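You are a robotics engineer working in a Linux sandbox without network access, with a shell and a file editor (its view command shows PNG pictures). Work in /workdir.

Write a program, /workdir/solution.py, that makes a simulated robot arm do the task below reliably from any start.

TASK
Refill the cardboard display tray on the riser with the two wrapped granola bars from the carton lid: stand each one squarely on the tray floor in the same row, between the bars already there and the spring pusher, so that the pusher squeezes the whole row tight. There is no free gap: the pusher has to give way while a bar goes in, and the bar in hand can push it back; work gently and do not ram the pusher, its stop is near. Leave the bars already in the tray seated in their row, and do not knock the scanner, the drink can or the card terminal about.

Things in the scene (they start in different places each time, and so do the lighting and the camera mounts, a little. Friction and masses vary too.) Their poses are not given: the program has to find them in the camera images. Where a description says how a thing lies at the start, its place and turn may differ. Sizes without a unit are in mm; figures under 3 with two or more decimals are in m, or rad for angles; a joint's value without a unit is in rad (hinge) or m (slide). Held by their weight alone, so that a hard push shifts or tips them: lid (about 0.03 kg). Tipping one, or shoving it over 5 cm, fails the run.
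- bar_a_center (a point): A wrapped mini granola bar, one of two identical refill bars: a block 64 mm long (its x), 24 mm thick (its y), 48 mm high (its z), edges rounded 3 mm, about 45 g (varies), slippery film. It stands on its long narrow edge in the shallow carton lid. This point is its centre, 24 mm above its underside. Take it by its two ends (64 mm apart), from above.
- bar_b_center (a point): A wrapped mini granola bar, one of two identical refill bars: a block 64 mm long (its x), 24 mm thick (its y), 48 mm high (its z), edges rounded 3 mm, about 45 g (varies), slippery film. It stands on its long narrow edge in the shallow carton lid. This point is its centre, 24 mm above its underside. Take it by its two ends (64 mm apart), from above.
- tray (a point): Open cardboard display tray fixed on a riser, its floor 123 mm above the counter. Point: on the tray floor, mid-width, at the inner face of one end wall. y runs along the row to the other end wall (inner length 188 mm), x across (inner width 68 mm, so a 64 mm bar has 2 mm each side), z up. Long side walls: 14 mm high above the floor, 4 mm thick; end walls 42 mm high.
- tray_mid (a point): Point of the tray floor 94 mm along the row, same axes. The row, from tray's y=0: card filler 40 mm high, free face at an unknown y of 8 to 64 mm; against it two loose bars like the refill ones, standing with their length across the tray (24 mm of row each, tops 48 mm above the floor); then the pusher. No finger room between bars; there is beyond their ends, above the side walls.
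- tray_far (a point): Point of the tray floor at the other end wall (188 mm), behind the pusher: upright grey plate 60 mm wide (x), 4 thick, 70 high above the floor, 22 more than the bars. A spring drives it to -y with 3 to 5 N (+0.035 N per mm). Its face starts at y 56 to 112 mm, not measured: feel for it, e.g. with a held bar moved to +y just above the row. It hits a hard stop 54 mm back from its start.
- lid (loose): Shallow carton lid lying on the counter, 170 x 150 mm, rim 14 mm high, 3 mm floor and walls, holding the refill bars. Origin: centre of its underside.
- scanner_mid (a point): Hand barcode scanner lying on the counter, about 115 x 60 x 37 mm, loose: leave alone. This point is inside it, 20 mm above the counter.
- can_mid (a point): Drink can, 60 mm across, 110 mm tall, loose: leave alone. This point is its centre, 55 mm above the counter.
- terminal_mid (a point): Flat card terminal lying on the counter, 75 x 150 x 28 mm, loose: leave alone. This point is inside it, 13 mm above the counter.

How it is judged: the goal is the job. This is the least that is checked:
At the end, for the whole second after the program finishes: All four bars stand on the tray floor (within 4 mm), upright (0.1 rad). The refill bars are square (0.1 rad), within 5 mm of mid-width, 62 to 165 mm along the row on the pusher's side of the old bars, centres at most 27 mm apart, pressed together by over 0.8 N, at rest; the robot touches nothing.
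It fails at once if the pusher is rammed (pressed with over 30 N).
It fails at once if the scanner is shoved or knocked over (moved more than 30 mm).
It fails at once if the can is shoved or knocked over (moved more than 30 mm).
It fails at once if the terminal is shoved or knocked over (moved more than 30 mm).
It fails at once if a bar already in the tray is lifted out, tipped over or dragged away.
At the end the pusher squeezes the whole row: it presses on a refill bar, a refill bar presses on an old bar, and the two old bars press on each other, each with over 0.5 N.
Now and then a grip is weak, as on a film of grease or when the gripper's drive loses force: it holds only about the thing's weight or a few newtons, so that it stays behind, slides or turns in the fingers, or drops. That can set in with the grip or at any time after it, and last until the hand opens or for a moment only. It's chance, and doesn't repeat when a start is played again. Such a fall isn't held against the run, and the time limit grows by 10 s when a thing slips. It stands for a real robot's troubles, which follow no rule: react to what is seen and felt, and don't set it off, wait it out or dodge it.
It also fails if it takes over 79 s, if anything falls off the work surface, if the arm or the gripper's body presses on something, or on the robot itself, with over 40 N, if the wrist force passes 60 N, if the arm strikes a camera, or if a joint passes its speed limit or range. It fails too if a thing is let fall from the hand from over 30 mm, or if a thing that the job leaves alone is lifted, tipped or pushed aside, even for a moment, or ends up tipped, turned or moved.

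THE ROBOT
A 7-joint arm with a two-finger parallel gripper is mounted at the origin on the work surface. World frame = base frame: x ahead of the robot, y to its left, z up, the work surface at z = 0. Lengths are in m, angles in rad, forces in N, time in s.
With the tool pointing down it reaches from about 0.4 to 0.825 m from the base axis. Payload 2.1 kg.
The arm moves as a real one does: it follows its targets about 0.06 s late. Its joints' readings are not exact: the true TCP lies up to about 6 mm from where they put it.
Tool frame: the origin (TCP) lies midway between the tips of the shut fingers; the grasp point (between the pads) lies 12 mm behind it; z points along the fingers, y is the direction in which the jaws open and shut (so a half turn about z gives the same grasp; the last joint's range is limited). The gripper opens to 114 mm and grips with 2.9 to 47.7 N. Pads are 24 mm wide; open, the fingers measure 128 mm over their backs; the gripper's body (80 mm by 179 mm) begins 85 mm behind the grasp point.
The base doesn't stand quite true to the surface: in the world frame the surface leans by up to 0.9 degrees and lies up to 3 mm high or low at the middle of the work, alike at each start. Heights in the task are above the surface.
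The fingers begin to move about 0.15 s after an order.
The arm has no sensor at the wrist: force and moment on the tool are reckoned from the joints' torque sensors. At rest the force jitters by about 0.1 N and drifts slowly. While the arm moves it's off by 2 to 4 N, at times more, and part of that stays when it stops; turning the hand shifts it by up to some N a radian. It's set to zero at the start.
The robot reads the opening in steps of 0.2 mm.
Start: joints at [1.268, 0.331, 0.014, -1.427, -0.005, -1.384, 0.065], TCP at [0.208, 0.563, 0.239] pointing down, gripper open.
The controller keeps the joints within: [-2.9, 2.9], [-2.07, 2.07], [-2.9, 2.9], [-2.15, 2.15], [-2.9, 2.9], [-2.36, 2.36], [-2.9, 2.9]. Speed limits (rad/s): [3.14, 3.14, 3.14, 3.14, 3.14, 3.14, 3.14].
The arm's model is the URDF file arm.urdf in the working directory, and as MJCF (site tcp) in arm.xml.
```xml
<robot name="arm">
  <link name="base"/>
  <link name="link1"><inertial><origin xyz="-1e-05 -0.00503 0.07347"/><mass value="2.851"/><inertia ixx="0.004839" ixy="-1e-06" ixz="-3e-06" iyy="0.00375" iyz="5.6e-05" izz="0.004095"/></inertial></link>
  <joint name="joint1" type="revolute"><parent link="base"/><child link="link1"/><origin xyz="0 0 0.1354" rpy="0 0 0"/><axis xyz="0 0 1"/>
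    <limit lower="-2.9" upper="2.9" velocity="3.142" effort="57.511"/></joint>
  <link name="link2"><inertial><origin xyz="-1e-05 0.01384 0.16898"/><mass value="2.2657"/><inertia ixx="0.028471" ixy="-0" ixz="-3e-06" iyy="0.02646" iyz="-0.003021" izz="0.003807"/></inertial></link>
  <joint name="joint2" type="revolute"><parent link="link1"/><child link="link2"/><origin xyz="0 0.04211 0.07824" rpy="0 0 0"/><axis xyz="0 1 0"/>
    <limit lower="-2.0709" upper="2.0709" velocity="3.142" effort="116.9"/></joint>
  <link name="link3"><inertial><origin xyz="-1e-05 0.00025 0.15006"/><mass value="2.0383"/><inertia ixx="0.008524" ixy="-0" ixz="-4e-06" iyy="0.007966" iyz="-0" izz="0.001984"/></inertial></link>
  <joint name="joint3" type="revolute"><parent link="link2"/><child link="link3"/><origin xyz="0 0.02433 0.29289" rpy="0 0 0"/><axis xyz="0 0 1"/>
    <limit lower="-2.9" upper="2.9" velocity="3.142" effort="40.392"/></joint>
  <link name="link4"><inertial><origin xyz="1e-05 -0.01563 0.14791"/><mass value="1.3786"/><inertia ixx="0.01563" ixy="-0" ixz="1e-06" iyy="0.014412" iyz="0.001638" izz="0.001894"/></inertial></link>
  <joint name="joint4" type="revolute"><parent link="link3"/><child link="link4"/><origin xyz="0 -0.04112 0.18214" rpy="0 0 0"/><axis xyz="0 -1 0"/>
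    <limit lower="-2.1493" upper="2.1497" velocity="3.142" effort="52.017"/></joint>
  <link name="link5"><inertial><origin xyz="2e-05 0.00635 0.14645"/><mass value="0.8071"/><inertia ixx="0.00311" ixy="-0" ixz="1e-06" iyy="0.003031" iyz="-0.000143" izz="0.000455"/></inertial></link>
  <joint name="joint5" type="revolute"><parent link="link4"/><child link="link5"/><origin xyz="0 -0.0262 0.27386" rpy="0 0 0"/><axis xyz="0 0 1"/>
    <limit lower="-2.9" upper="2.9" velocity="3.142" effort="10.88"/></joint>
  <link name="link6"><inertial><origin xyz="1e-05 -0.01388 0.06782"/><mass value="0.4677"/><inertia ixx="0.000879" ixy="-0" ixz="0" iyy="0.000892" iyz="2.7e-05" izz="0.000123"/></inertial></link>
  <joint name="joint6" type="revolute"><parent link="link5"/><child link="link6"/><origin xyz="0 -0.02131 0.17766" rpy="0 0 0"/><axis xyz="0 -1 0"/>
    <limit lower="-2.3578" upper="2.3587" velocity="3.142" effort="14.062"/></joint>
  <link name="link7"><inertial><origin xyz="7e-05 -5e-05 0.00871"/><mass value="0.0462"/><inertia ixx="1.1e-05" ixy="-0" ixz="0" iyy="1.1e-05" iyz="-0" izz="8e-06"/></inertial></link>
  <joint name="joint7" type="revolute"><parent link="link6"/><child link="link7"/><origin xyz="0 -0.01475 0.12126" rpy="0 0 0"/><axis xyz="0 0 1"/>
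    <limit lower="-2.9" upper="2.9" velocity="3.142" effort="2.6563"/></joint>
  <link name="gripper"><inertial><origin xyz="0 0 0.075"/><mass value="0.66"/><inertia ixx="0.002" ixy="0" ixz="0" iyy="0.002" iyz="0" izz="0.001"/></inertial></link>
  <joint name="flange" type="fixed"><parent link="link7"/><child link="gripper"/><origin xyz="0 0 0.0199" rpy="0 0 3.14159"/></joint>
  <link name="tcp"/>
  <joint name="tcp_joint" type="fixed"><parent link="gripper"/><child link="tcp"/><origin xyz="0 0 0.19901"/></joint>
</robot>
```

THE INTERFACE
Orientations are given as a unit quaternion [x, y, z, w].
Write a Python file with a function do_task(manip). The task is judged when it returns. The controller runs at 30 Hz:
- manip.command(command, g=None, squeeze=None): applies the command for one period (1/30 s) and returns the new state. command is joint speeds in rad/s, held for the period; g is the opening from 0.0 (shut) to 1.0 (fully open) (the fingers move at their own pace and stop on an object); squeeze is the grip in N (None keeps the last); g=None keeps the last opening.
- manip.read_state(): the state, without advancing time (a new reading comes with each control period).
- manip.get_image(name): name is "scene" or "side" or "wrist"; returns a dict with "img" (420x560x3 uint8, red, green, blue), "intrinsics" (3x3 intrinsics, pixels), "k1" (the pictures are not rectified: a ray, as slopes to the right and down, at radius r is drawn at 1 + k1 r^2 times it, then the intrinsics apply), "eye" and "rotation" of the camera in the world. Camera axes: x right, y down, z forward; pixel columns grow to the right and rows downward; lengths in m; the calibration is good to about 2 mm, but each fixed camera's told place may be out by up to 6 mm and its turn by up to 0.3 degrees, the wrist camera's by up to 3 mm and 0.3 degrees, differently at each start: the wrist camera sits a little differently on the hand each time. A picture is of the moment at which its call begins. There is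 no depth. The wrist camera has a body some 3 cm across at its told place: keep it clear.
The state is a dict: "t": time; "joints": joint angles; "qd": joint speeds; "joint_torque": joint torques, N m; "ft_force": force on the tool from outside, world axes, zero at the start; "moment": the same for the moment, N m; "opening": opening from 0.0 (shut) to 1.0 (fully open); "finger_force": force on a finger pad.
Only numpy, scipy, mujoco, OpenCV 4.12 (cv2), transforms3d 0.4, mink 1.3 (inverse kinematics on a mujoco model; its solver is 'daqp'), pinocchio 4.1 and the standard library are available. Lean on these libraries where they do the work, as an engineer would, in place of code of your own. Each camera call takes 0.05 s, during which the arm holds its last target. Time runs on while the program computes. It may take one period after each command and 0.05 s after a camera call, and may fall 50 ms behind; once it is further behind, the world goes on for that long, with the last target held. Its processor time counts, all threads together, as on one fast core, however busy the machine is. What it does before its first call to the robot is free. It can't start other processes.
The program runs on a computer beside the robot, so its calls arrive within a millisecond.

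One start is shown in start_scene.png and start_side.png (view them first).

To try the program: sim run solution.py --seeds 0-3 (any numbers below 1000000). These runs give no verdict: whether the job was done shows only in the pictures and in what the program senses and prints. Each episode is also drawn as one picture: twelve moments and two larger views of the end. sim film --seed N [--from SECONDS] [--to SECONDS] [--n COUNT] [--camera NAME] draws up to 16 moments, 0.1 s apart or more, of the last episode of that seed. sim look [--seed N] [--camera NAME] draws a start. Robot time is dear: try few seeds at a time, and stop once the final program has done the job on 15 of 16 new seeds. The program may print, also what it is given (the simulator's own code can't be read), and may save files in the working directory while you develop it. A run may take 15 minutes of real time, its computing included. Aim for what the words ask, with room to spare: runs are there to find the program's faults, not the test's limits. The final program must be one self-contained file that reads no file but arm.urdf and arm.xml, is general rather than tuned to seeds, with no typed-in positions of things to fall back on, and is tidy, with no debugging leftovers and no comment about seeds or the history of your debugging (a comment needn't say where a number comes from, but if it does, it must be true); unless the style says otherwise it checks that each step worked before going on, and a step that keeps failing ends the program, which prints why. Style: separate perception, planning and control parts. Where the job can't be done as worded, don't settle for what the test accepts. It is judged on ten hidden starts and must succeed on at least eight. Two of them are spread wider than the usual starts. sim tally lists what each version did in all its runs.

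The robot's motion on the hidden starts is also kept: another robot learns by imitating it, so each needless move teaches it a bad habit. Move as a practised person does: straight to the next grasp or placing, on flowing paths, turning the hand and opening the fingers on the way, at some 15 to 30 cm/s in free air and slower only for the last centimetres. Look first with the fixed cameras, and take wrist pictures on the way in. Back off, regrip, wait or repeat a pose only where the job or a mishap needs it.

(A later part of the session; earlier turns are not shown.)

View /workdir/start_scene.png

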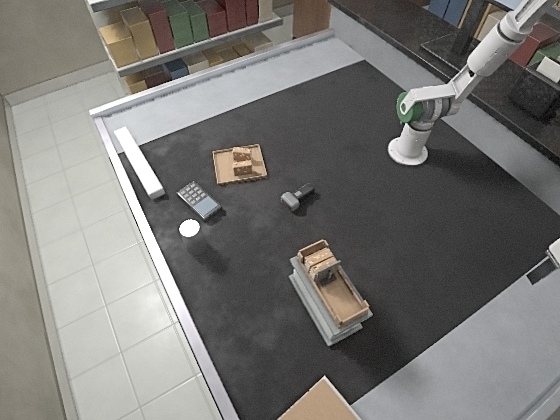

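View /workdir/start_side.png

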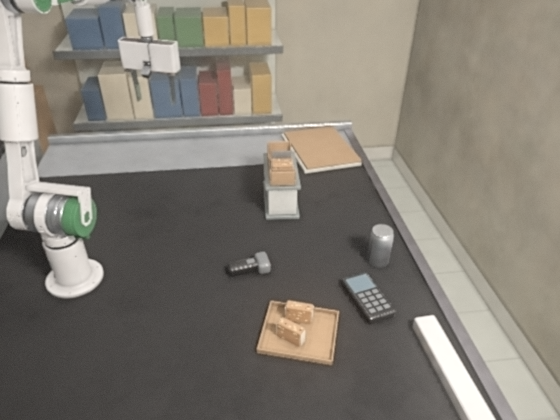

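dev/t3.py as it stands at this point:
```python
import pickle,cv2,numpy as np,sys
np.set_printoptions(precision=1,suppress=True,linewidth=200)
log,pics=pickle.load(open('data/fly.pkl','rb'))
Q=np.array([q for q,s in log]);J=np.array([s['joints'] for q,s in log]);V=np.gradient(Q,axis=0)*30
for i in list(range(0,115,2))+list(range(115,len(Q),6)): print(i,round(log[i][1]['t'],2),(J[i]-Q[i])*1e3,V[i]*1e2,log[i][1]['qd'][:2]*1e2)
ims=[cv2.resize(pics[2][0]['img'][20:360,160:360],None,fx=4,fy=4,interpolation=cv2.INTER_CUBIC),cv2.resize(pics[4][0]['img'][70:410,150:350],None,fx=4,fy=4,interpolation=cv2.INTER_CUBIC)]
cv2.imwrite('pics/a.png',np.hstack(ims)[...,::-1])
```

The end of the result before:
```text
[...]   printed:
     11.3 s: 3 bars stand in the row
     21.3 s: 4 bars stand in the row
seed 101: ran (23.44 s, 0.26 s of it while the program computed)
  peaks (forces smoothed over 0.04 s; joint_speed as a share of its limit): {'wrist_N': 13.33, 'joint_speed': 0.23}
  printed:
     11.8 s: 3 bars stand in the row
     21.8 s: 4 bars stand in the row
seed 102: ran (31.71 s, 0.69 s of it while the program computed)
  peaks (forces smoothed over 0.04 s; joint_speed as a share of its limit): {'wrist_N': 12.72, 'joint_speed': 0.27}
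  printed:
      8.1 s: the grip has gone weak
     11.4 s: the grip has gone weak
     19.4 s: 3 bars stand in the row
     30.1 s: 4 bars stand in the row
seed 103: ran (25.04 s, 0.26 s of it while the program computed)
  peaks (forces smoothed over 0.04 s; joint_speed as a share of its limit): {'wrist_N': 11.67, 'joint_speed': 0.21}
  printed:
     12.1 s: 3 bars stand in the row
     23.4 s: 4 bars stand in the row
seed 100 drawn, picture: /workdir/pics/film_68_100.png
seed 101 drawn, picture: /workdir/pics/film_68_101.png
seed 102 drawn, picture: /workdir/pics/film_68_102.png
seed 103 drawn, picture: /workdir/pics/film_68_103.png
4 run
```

```bash
cd /workdir && sim run solution.py --seeds 104-107 | tee -a data/final.log; cat > dev/ends.py <<'EOF'
import cv2,glob,sys,numpy as np,os
ims=[]
for s in range(int(sys.argv[1]),int(sys.argv[2])+1):
    im=cv2.imread(max(glob.glob(f'pics/film_*_{s}.png'),key=os.path.getmtime))
    a=np.hstack([cv2.resize(im[750:1100,160:380],None,fx=1.3,fy=1.3)[:450],im[675:1125,600:1200]]);cv2.putText(a,str(s),(5,25),0,.9,(0,255,255),2);ims.append(a)
cv2.imwrite('pics/a.png',np.vstack([np.hstack(ims[i:i+2]) for i in range(0,len(ims),2)]))
EOF
python dev/ends.py 100 107
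```

View /workdir/pics/a.png

```text
seed 104: ran (22.37 s, 0.25 s of it while the program computed)
  peaks (forces smoothed over 0.04 s; joint_speed as a share of its limit): {'wrist_N': 10.48, 'joint_speed': 0.26}
  printed:
     10.9 s: 3 bars stand in the row
     20.7 s: 4 bars stand in the row
seed 105: ran (21.73 s, 0.25 s of it while the program computed)
  peaks (forces smoothed over 0.04 s; joint_speed as a share of its limit): {'wrist_N': 14.42, 'joint_speed': 0.39}
  printed:
     11.0 s: 3 bars stand in the row
     20.1 s: 4 bars stand in the row
seed 106: ran (23.27 s, 0.25 s of it while the program computed)
  peaks (forces smoothed over 0.04 s; joint_speed as a share of its limit): {'wrist_N': 11.99, 'joint_speed': 0.29}
  printed:
     11.8 s: 3 bars stand in the row
     21.6 s: 4 bars stand in the row
seed 107: ran (22.43 s, 0.25 s of it while the program computed)
  peaks (forces smoothed over 0.04 s; joint_speed as a share of its limit): {'wrist_N': 12.23, 'joint_speed': 0.22}
  printed:
     11.2 s: 3 bars stand in the row
     20.8 s: 4 bars stand in the row
seed 104 drawn, picture: /workdir/pics/film_72_104.png
seed 105 drawn, picture: /workdir/pics/film_72_105.png
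seed 106 drawn, picture: /workdir/pics/film_72_106.png
seed 107 drawn, picture: /workdir/pics/film_72_107.png
4 run
```

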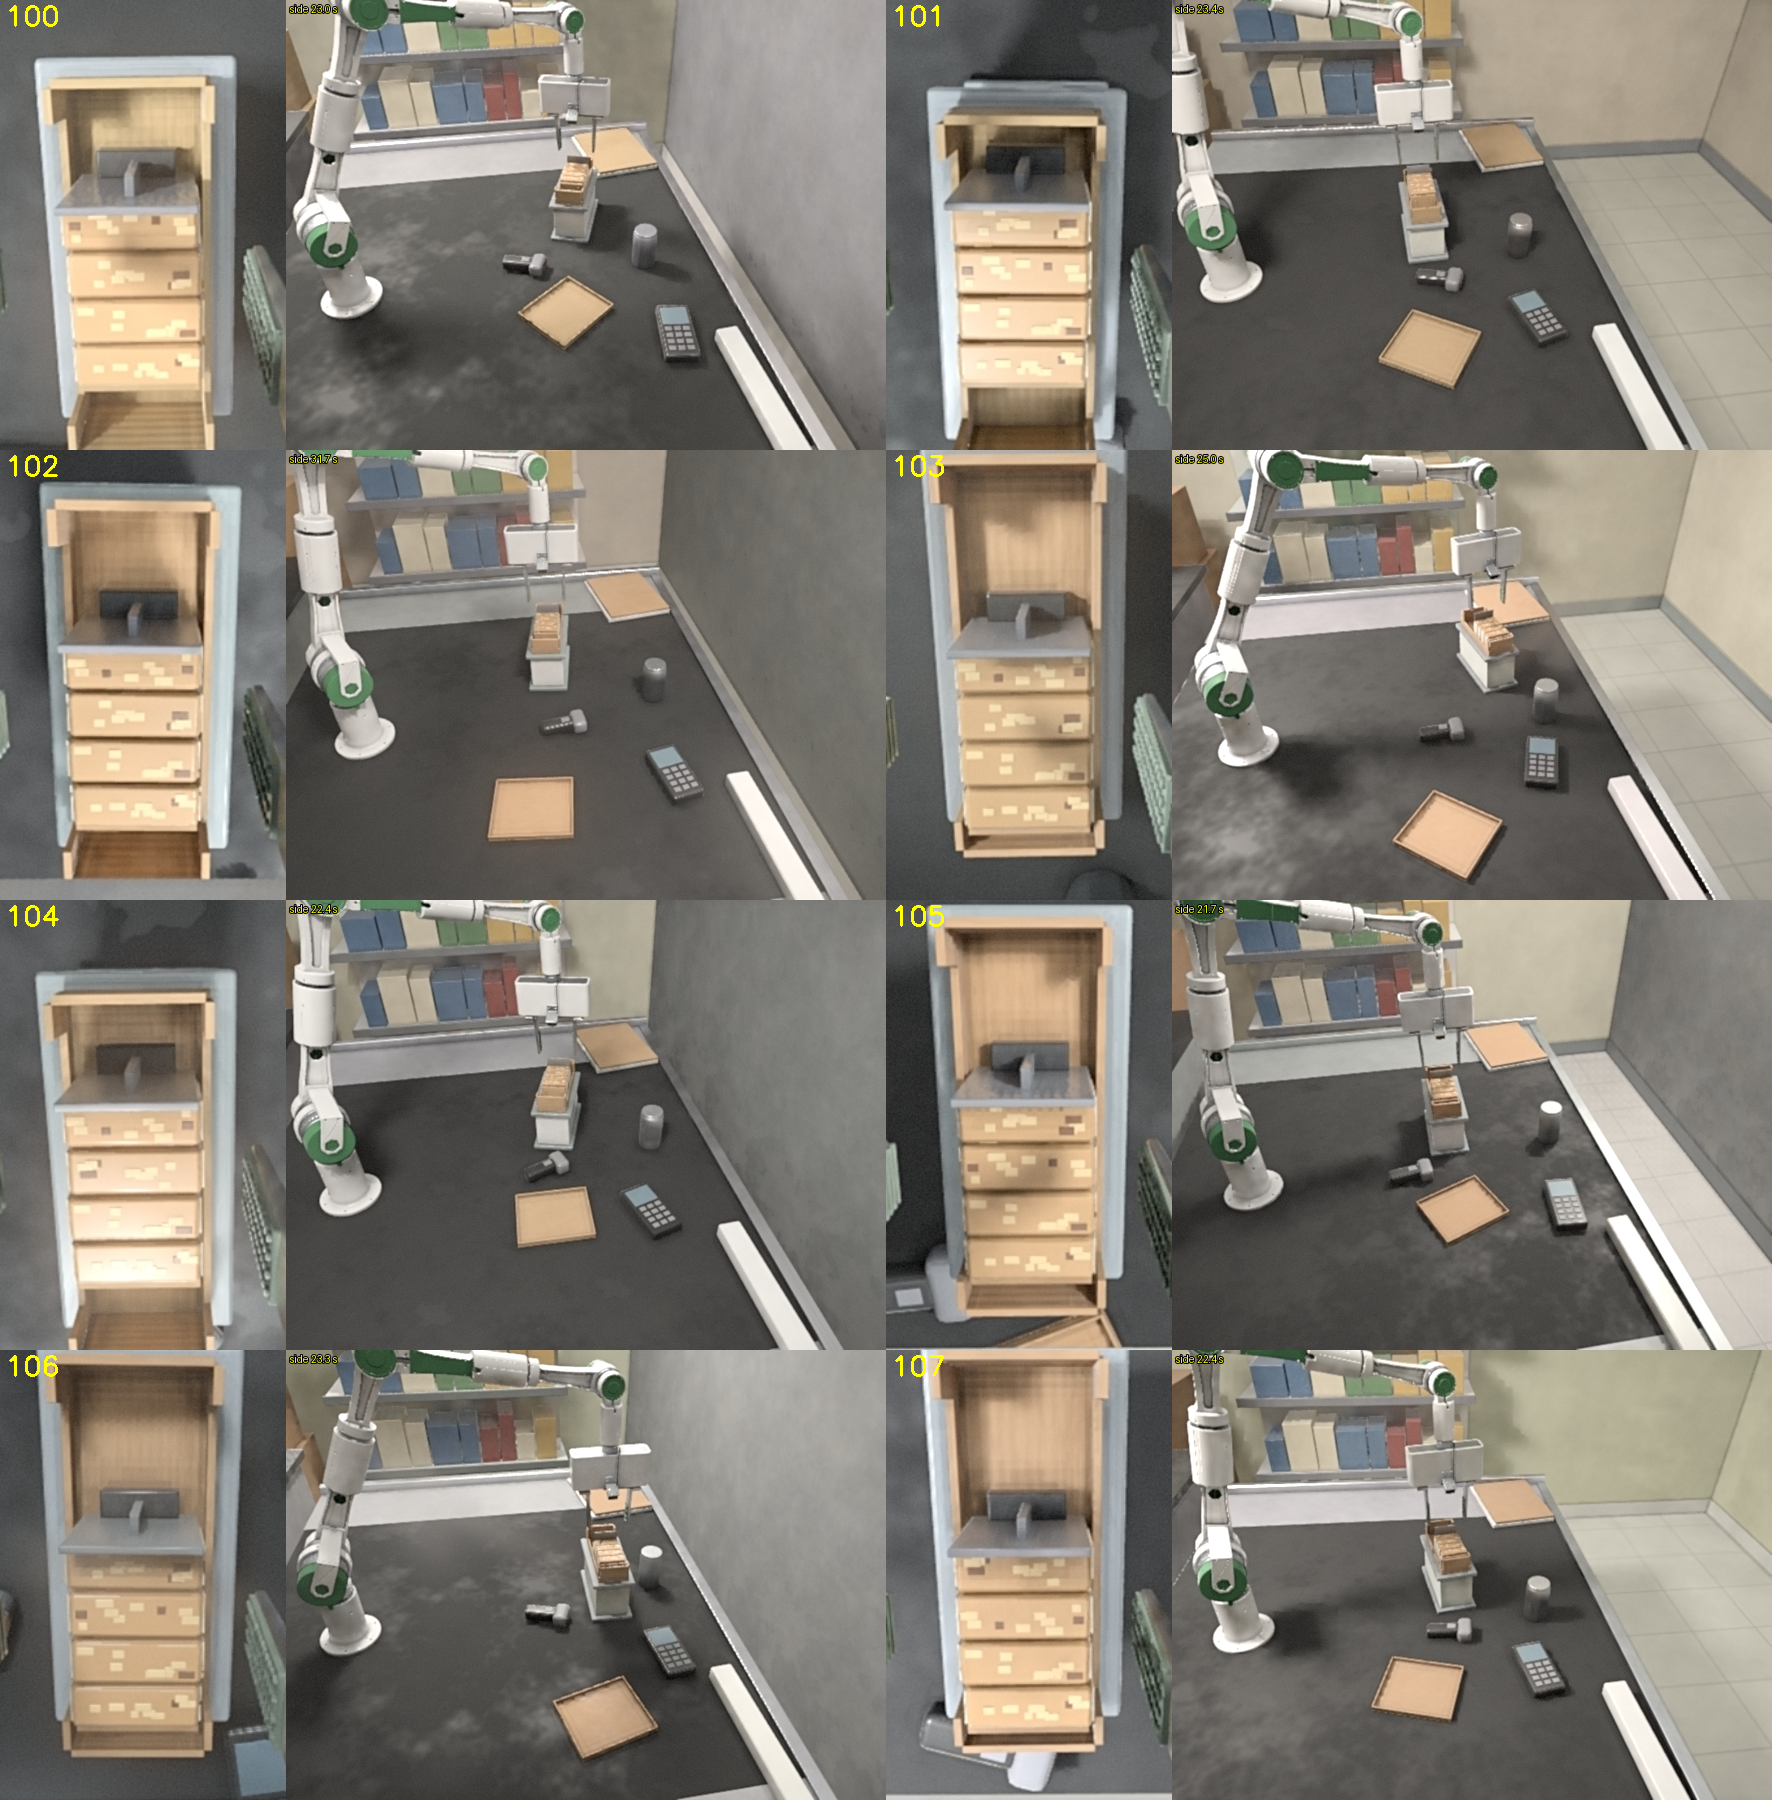

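```bash
cd /workdir && sim run solution.py --seeds 108-111 | tee -a data/final.log
```

```text
seed 108: ran (23.26 s, 0.24 s of it while the program computed)
  peaks (forces smoothed over 0.04 s; joint_speed as a share of its limit): {'wrist_N': 11.37, 'joint_speed': 0.25}
  printed:
     11.4 s: 3 bars stand in the row
     21.6 s: 4 bars stand in the row
seed 109: ran (28.62 s, 1.04 s of it while the program computed)
  peaks (forces smoothed over 0.04 s; joint_speed as a share of its limit): {'wrist_N': 13.63, 'joint_speed': 0.36}
  printed:
      6.2 s: the bar has moved in the fingers
     15.0 s: 3 bars stand in the row
     18.2 s: the grip has gone weak
     27.0 s: 4 bars stand in the row
seed 110: ran (26.22 s, 0.24 s of it while the program computed)
  peaks (forces smoothed over 0.04 s; joint_speed as a share of its limit): {'wrist_N': 10.61, 'joint_speed': 0.24}
  printed:
     12.7 s: 3 bars stand in the row
     24.6 s: 4 bars stand in the row
seed 111: ran (21.96 s, 0.24 s of it while the program computed)
  peaks (forces smoothed over 0.04 s; joint_speed as a share of its limit): {'wrist_N': 12.23, 'joint_speed': 0.24}
  printed:
     10.8 s: 3 bars stand in the row
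     20.3 s: 4 bars stand in the row
seed 108 drawn, picture: /workdir/pics/film_76_108.png
seed 109 drawn, picture: /workdir/pics/film_76_109.png
seed 110 drawn, picture: /workdir/pics/film_76_110.png
seed 111 drawn, picture: /workdir/pics/film_76_111.png
4 run
```

```bash
cd /workdir && md5sum solution.py && grep -c '^seed .*: ran' data/final.log && sim tally | tail -4
```

```text
8535e9f7d593305485501174841ba0f7  solution.py
12
version 15, dev/rec.py: 1 runs, on seeds 36; peak wrist force 13 N, highest fall 0 mm, largest shift of a thing to be left alone 0 mm
version 16, dev/rec.py: 1 runs, on seeds 37; peak wrist force 17 N, highest fall 0 mm, largest shift of a thing to be left alone 0 mm
version 17, dev/rec.py: 4 runs, on seeds 38-41; peak wrist force 12 N, highest fall 0 mm, largest shift of a thing to be left alone 0 mm
version 18, solution.py as it stands: 12 runs, on seeds 100-111; peak wrist force 14 N, highest fall 0 mm, largest shift of a thing to be left alone 0 mm
```

```bash
cd /workdir && sim run solution.py --seeds 112-115 | tee -a data/final.log; python dev/ends.py 108 115; sim tally
```

View /workdir/pics/a.png

```text
seed 112: ran (23.21 s, 0.26 s of it while the program computed)
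  peaks (forces smoothed over 0.04 s; joint_speed as a share of its limit): {'wrist_N': 13.6, 'joint_speed': 0.26}
  printed:
     11.3 s: 3 bars stand in the row
     21.6 s: 4 bars stand in the row
seed 113: ran (22.22 s, 0.21 s of it while the program computed)
  peaks (forces smoothed over 0.04 s; joint_speed as a share of its limit): {'wrist_N': 13.83, 'joint_speed': 0.36}
  printed:
     11.0 s: 3 bars stand in the row
     20.6 s: 4 bars stand in the row
seed 114: ran (29.07 s, 0.47 s of it while the program computed)
  peaks (forces smoothed over 0.04 s; joint_speed as a share of its limit): {'wrist_N': 12.0, 'joint_speed': 0.3}
  printed:
      5.9 s: the grip has gone weak
     16.7 s: 3 bars stand in the row
     27.4 s: 4 bars stand in the row
seed 115: ran (25.29 s, 0.24 s of it while the program computed)
  peaks (forces smoothed over 0.04 s; joint_speed as a share of its limit): {'wrist_N': 10.84, 'joint_speed': 0.29}
  printed:
     12.4 s: 3 bars stand in the row
     23.6 s: 4 bars stand in the row
seed 112 drawn, picture: /workdir/pics/film_80_112.png
seed 113 drawn, picture: /workdir/pics/film_80_113.png
seed 114 drawn, picture: /workdir/pics/film_80_114.png
seed 115 drawn, picture: /workdir/pics/film_80_115.png
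4 run
versions 1-6: 40 runs
version 7, dev/rec.py: 3 runs, on seeds 2,6,17; peak wrist force 16 N, highest fall 14 mm, largest shift of a thing to be left alone 0 mm
version 8, dev/rec.py: 3 runs, on seeds 2,12,17; peak wrist force 18 N, highest fall 8 mm, largest shift of a thing to be left alone 0 mm
version 9, dev/rec.py: 1 runs, on seeds 3; peak wrist force 56 N, highest fall 0 mm, largest shift of a thing to be left alone 1 mm
version 10, dev/rec.py: 1 runs, on seeds 8; peak wrist force 33 N, highest fall 100 mm, largest shift of a thing to be left alone 3 mm
version 11, dev/rec.py: 1 runs, on seeds 21; peak wrist force 12 N, highest fall 49 mm, largest shift of a thing to be left alone 0 mm
version 12, dev/rec.py: 1 runs, on seeds 22; peak wrist force 12 N, highest fall 86 mm, largest shift of a thing to be left alone 0 mm
version 13, dev/rec.py: 4 runs, on seeds 30-33; peak wrist force 28 N, highest fall 1 mm, largest shift of a thing to be left alone 0 mm
version 14, dev/rec.py: 4 runs, on seeds 31-32,34-35; peak wrist force 13 N, highest fall 0 mm, largest shift of a thing to be left alone 1 mm
version 15, dev/rec.py: 1 runs, on seeds 36; peak wrist force 13 N, highest fall 0 mm, largest shift of a thing to be left alone 0 mm
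version 16, dev/rec.py: 1 runs, on seeds 37; peak wrist force 17 N, highest fall 0 mm, largest shift of a thing to be left alone 0 mm
version 17, dev/rec.py: 4 runs, on seeds 38-41; peak wrist force 12 N, highest fall 0 mm, largest shift of a thing to be left alone 0 mm
version 18, solution.py as it stands: 16 runs, on seeds 100-115; peak wrist force 14 N, highest fall 0 mm, largest shift of a thing to be left alone 0 mm
```

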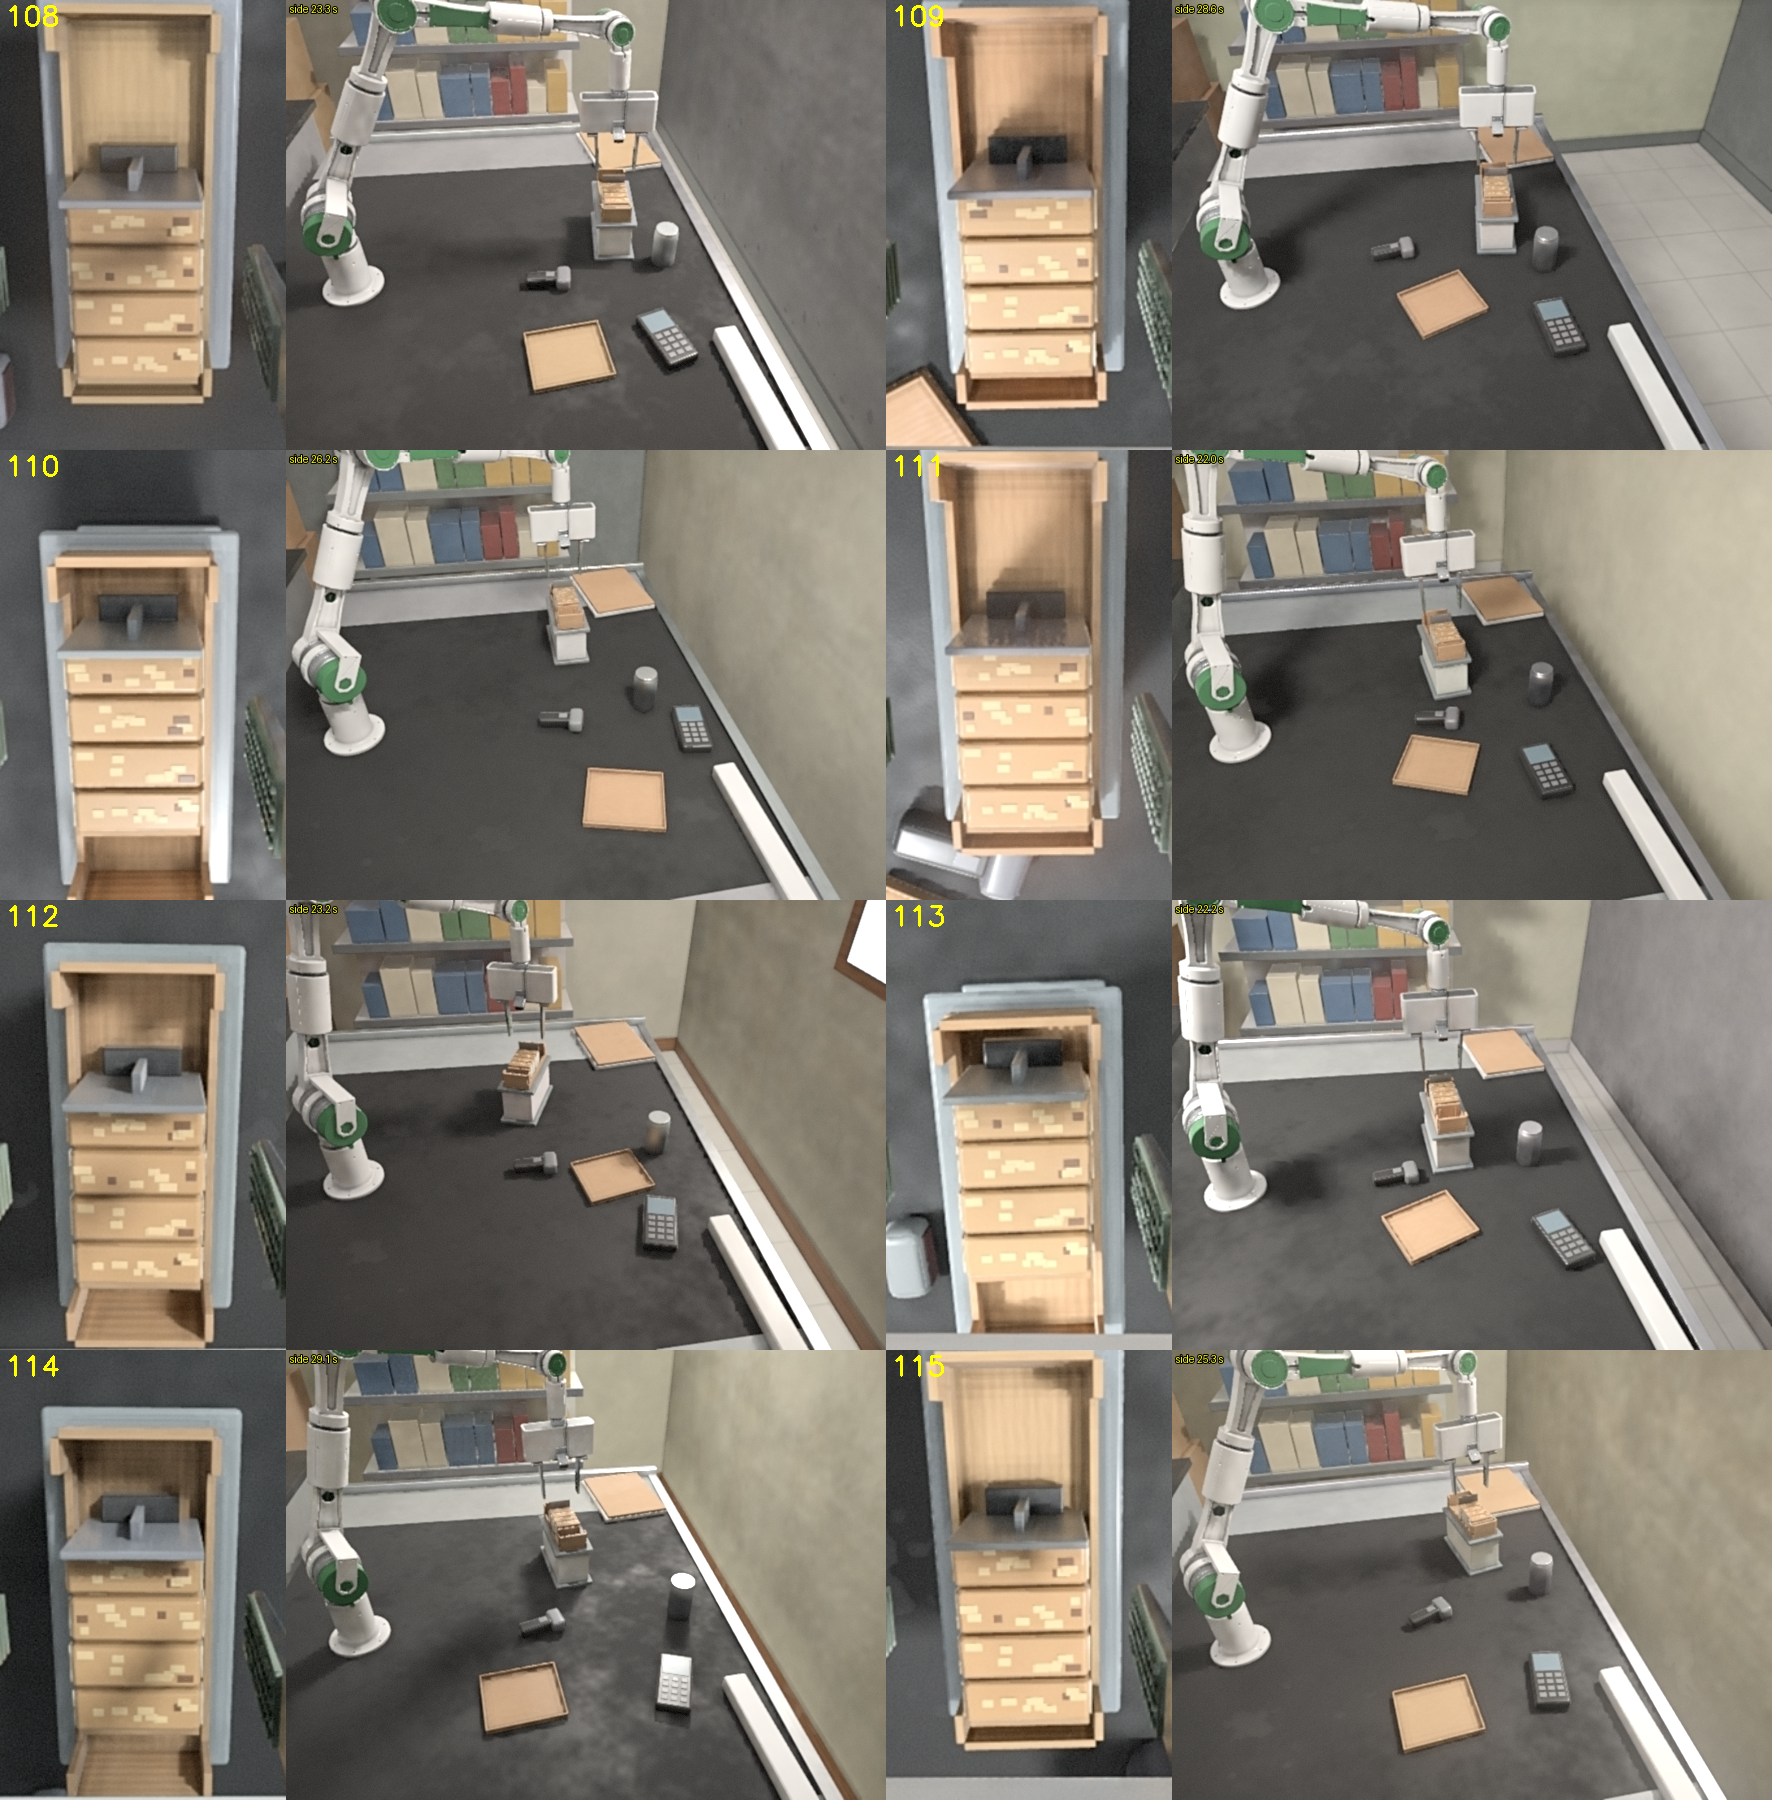

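```bash
cd /workdir && grep -n -i -E 'seed|debug|pickle|open\(|todo' solution.py; grep -n 'print(\|from_xml_path' solution.py; python - <<'EOF'
import ast,re
s=open('solution.py').read();t=ast.parse(s);names=set()
for n in ast.walk(t):
    if isinstance(n,(ast.FunctionDef,ast.ClassDef)): names.add(n.name)
    if isinstance(n,ast.alias): names.add(n.asname or n.name)
    if isinstance(n,ast.Name) and n.id.isupper(): names.add(n.id)
print('used once:',[n for n in names if len(re.findall(r'\b'+n+r'\b',s))<2], '| lines',s.count('\n'))
EOF
md5sum solution.py
```

```text
968:        model = mujoco.MjModel.from_xml_path("arm.xml")
1133:        print(f"{self.arm.state['t']:5.1f} s: {message}")
1558:        print(f"Stopped: {failure}")
used once: ['do_task'] | lines 1558
8535e9f7d593305485501174841ba0f7  solution.py
```

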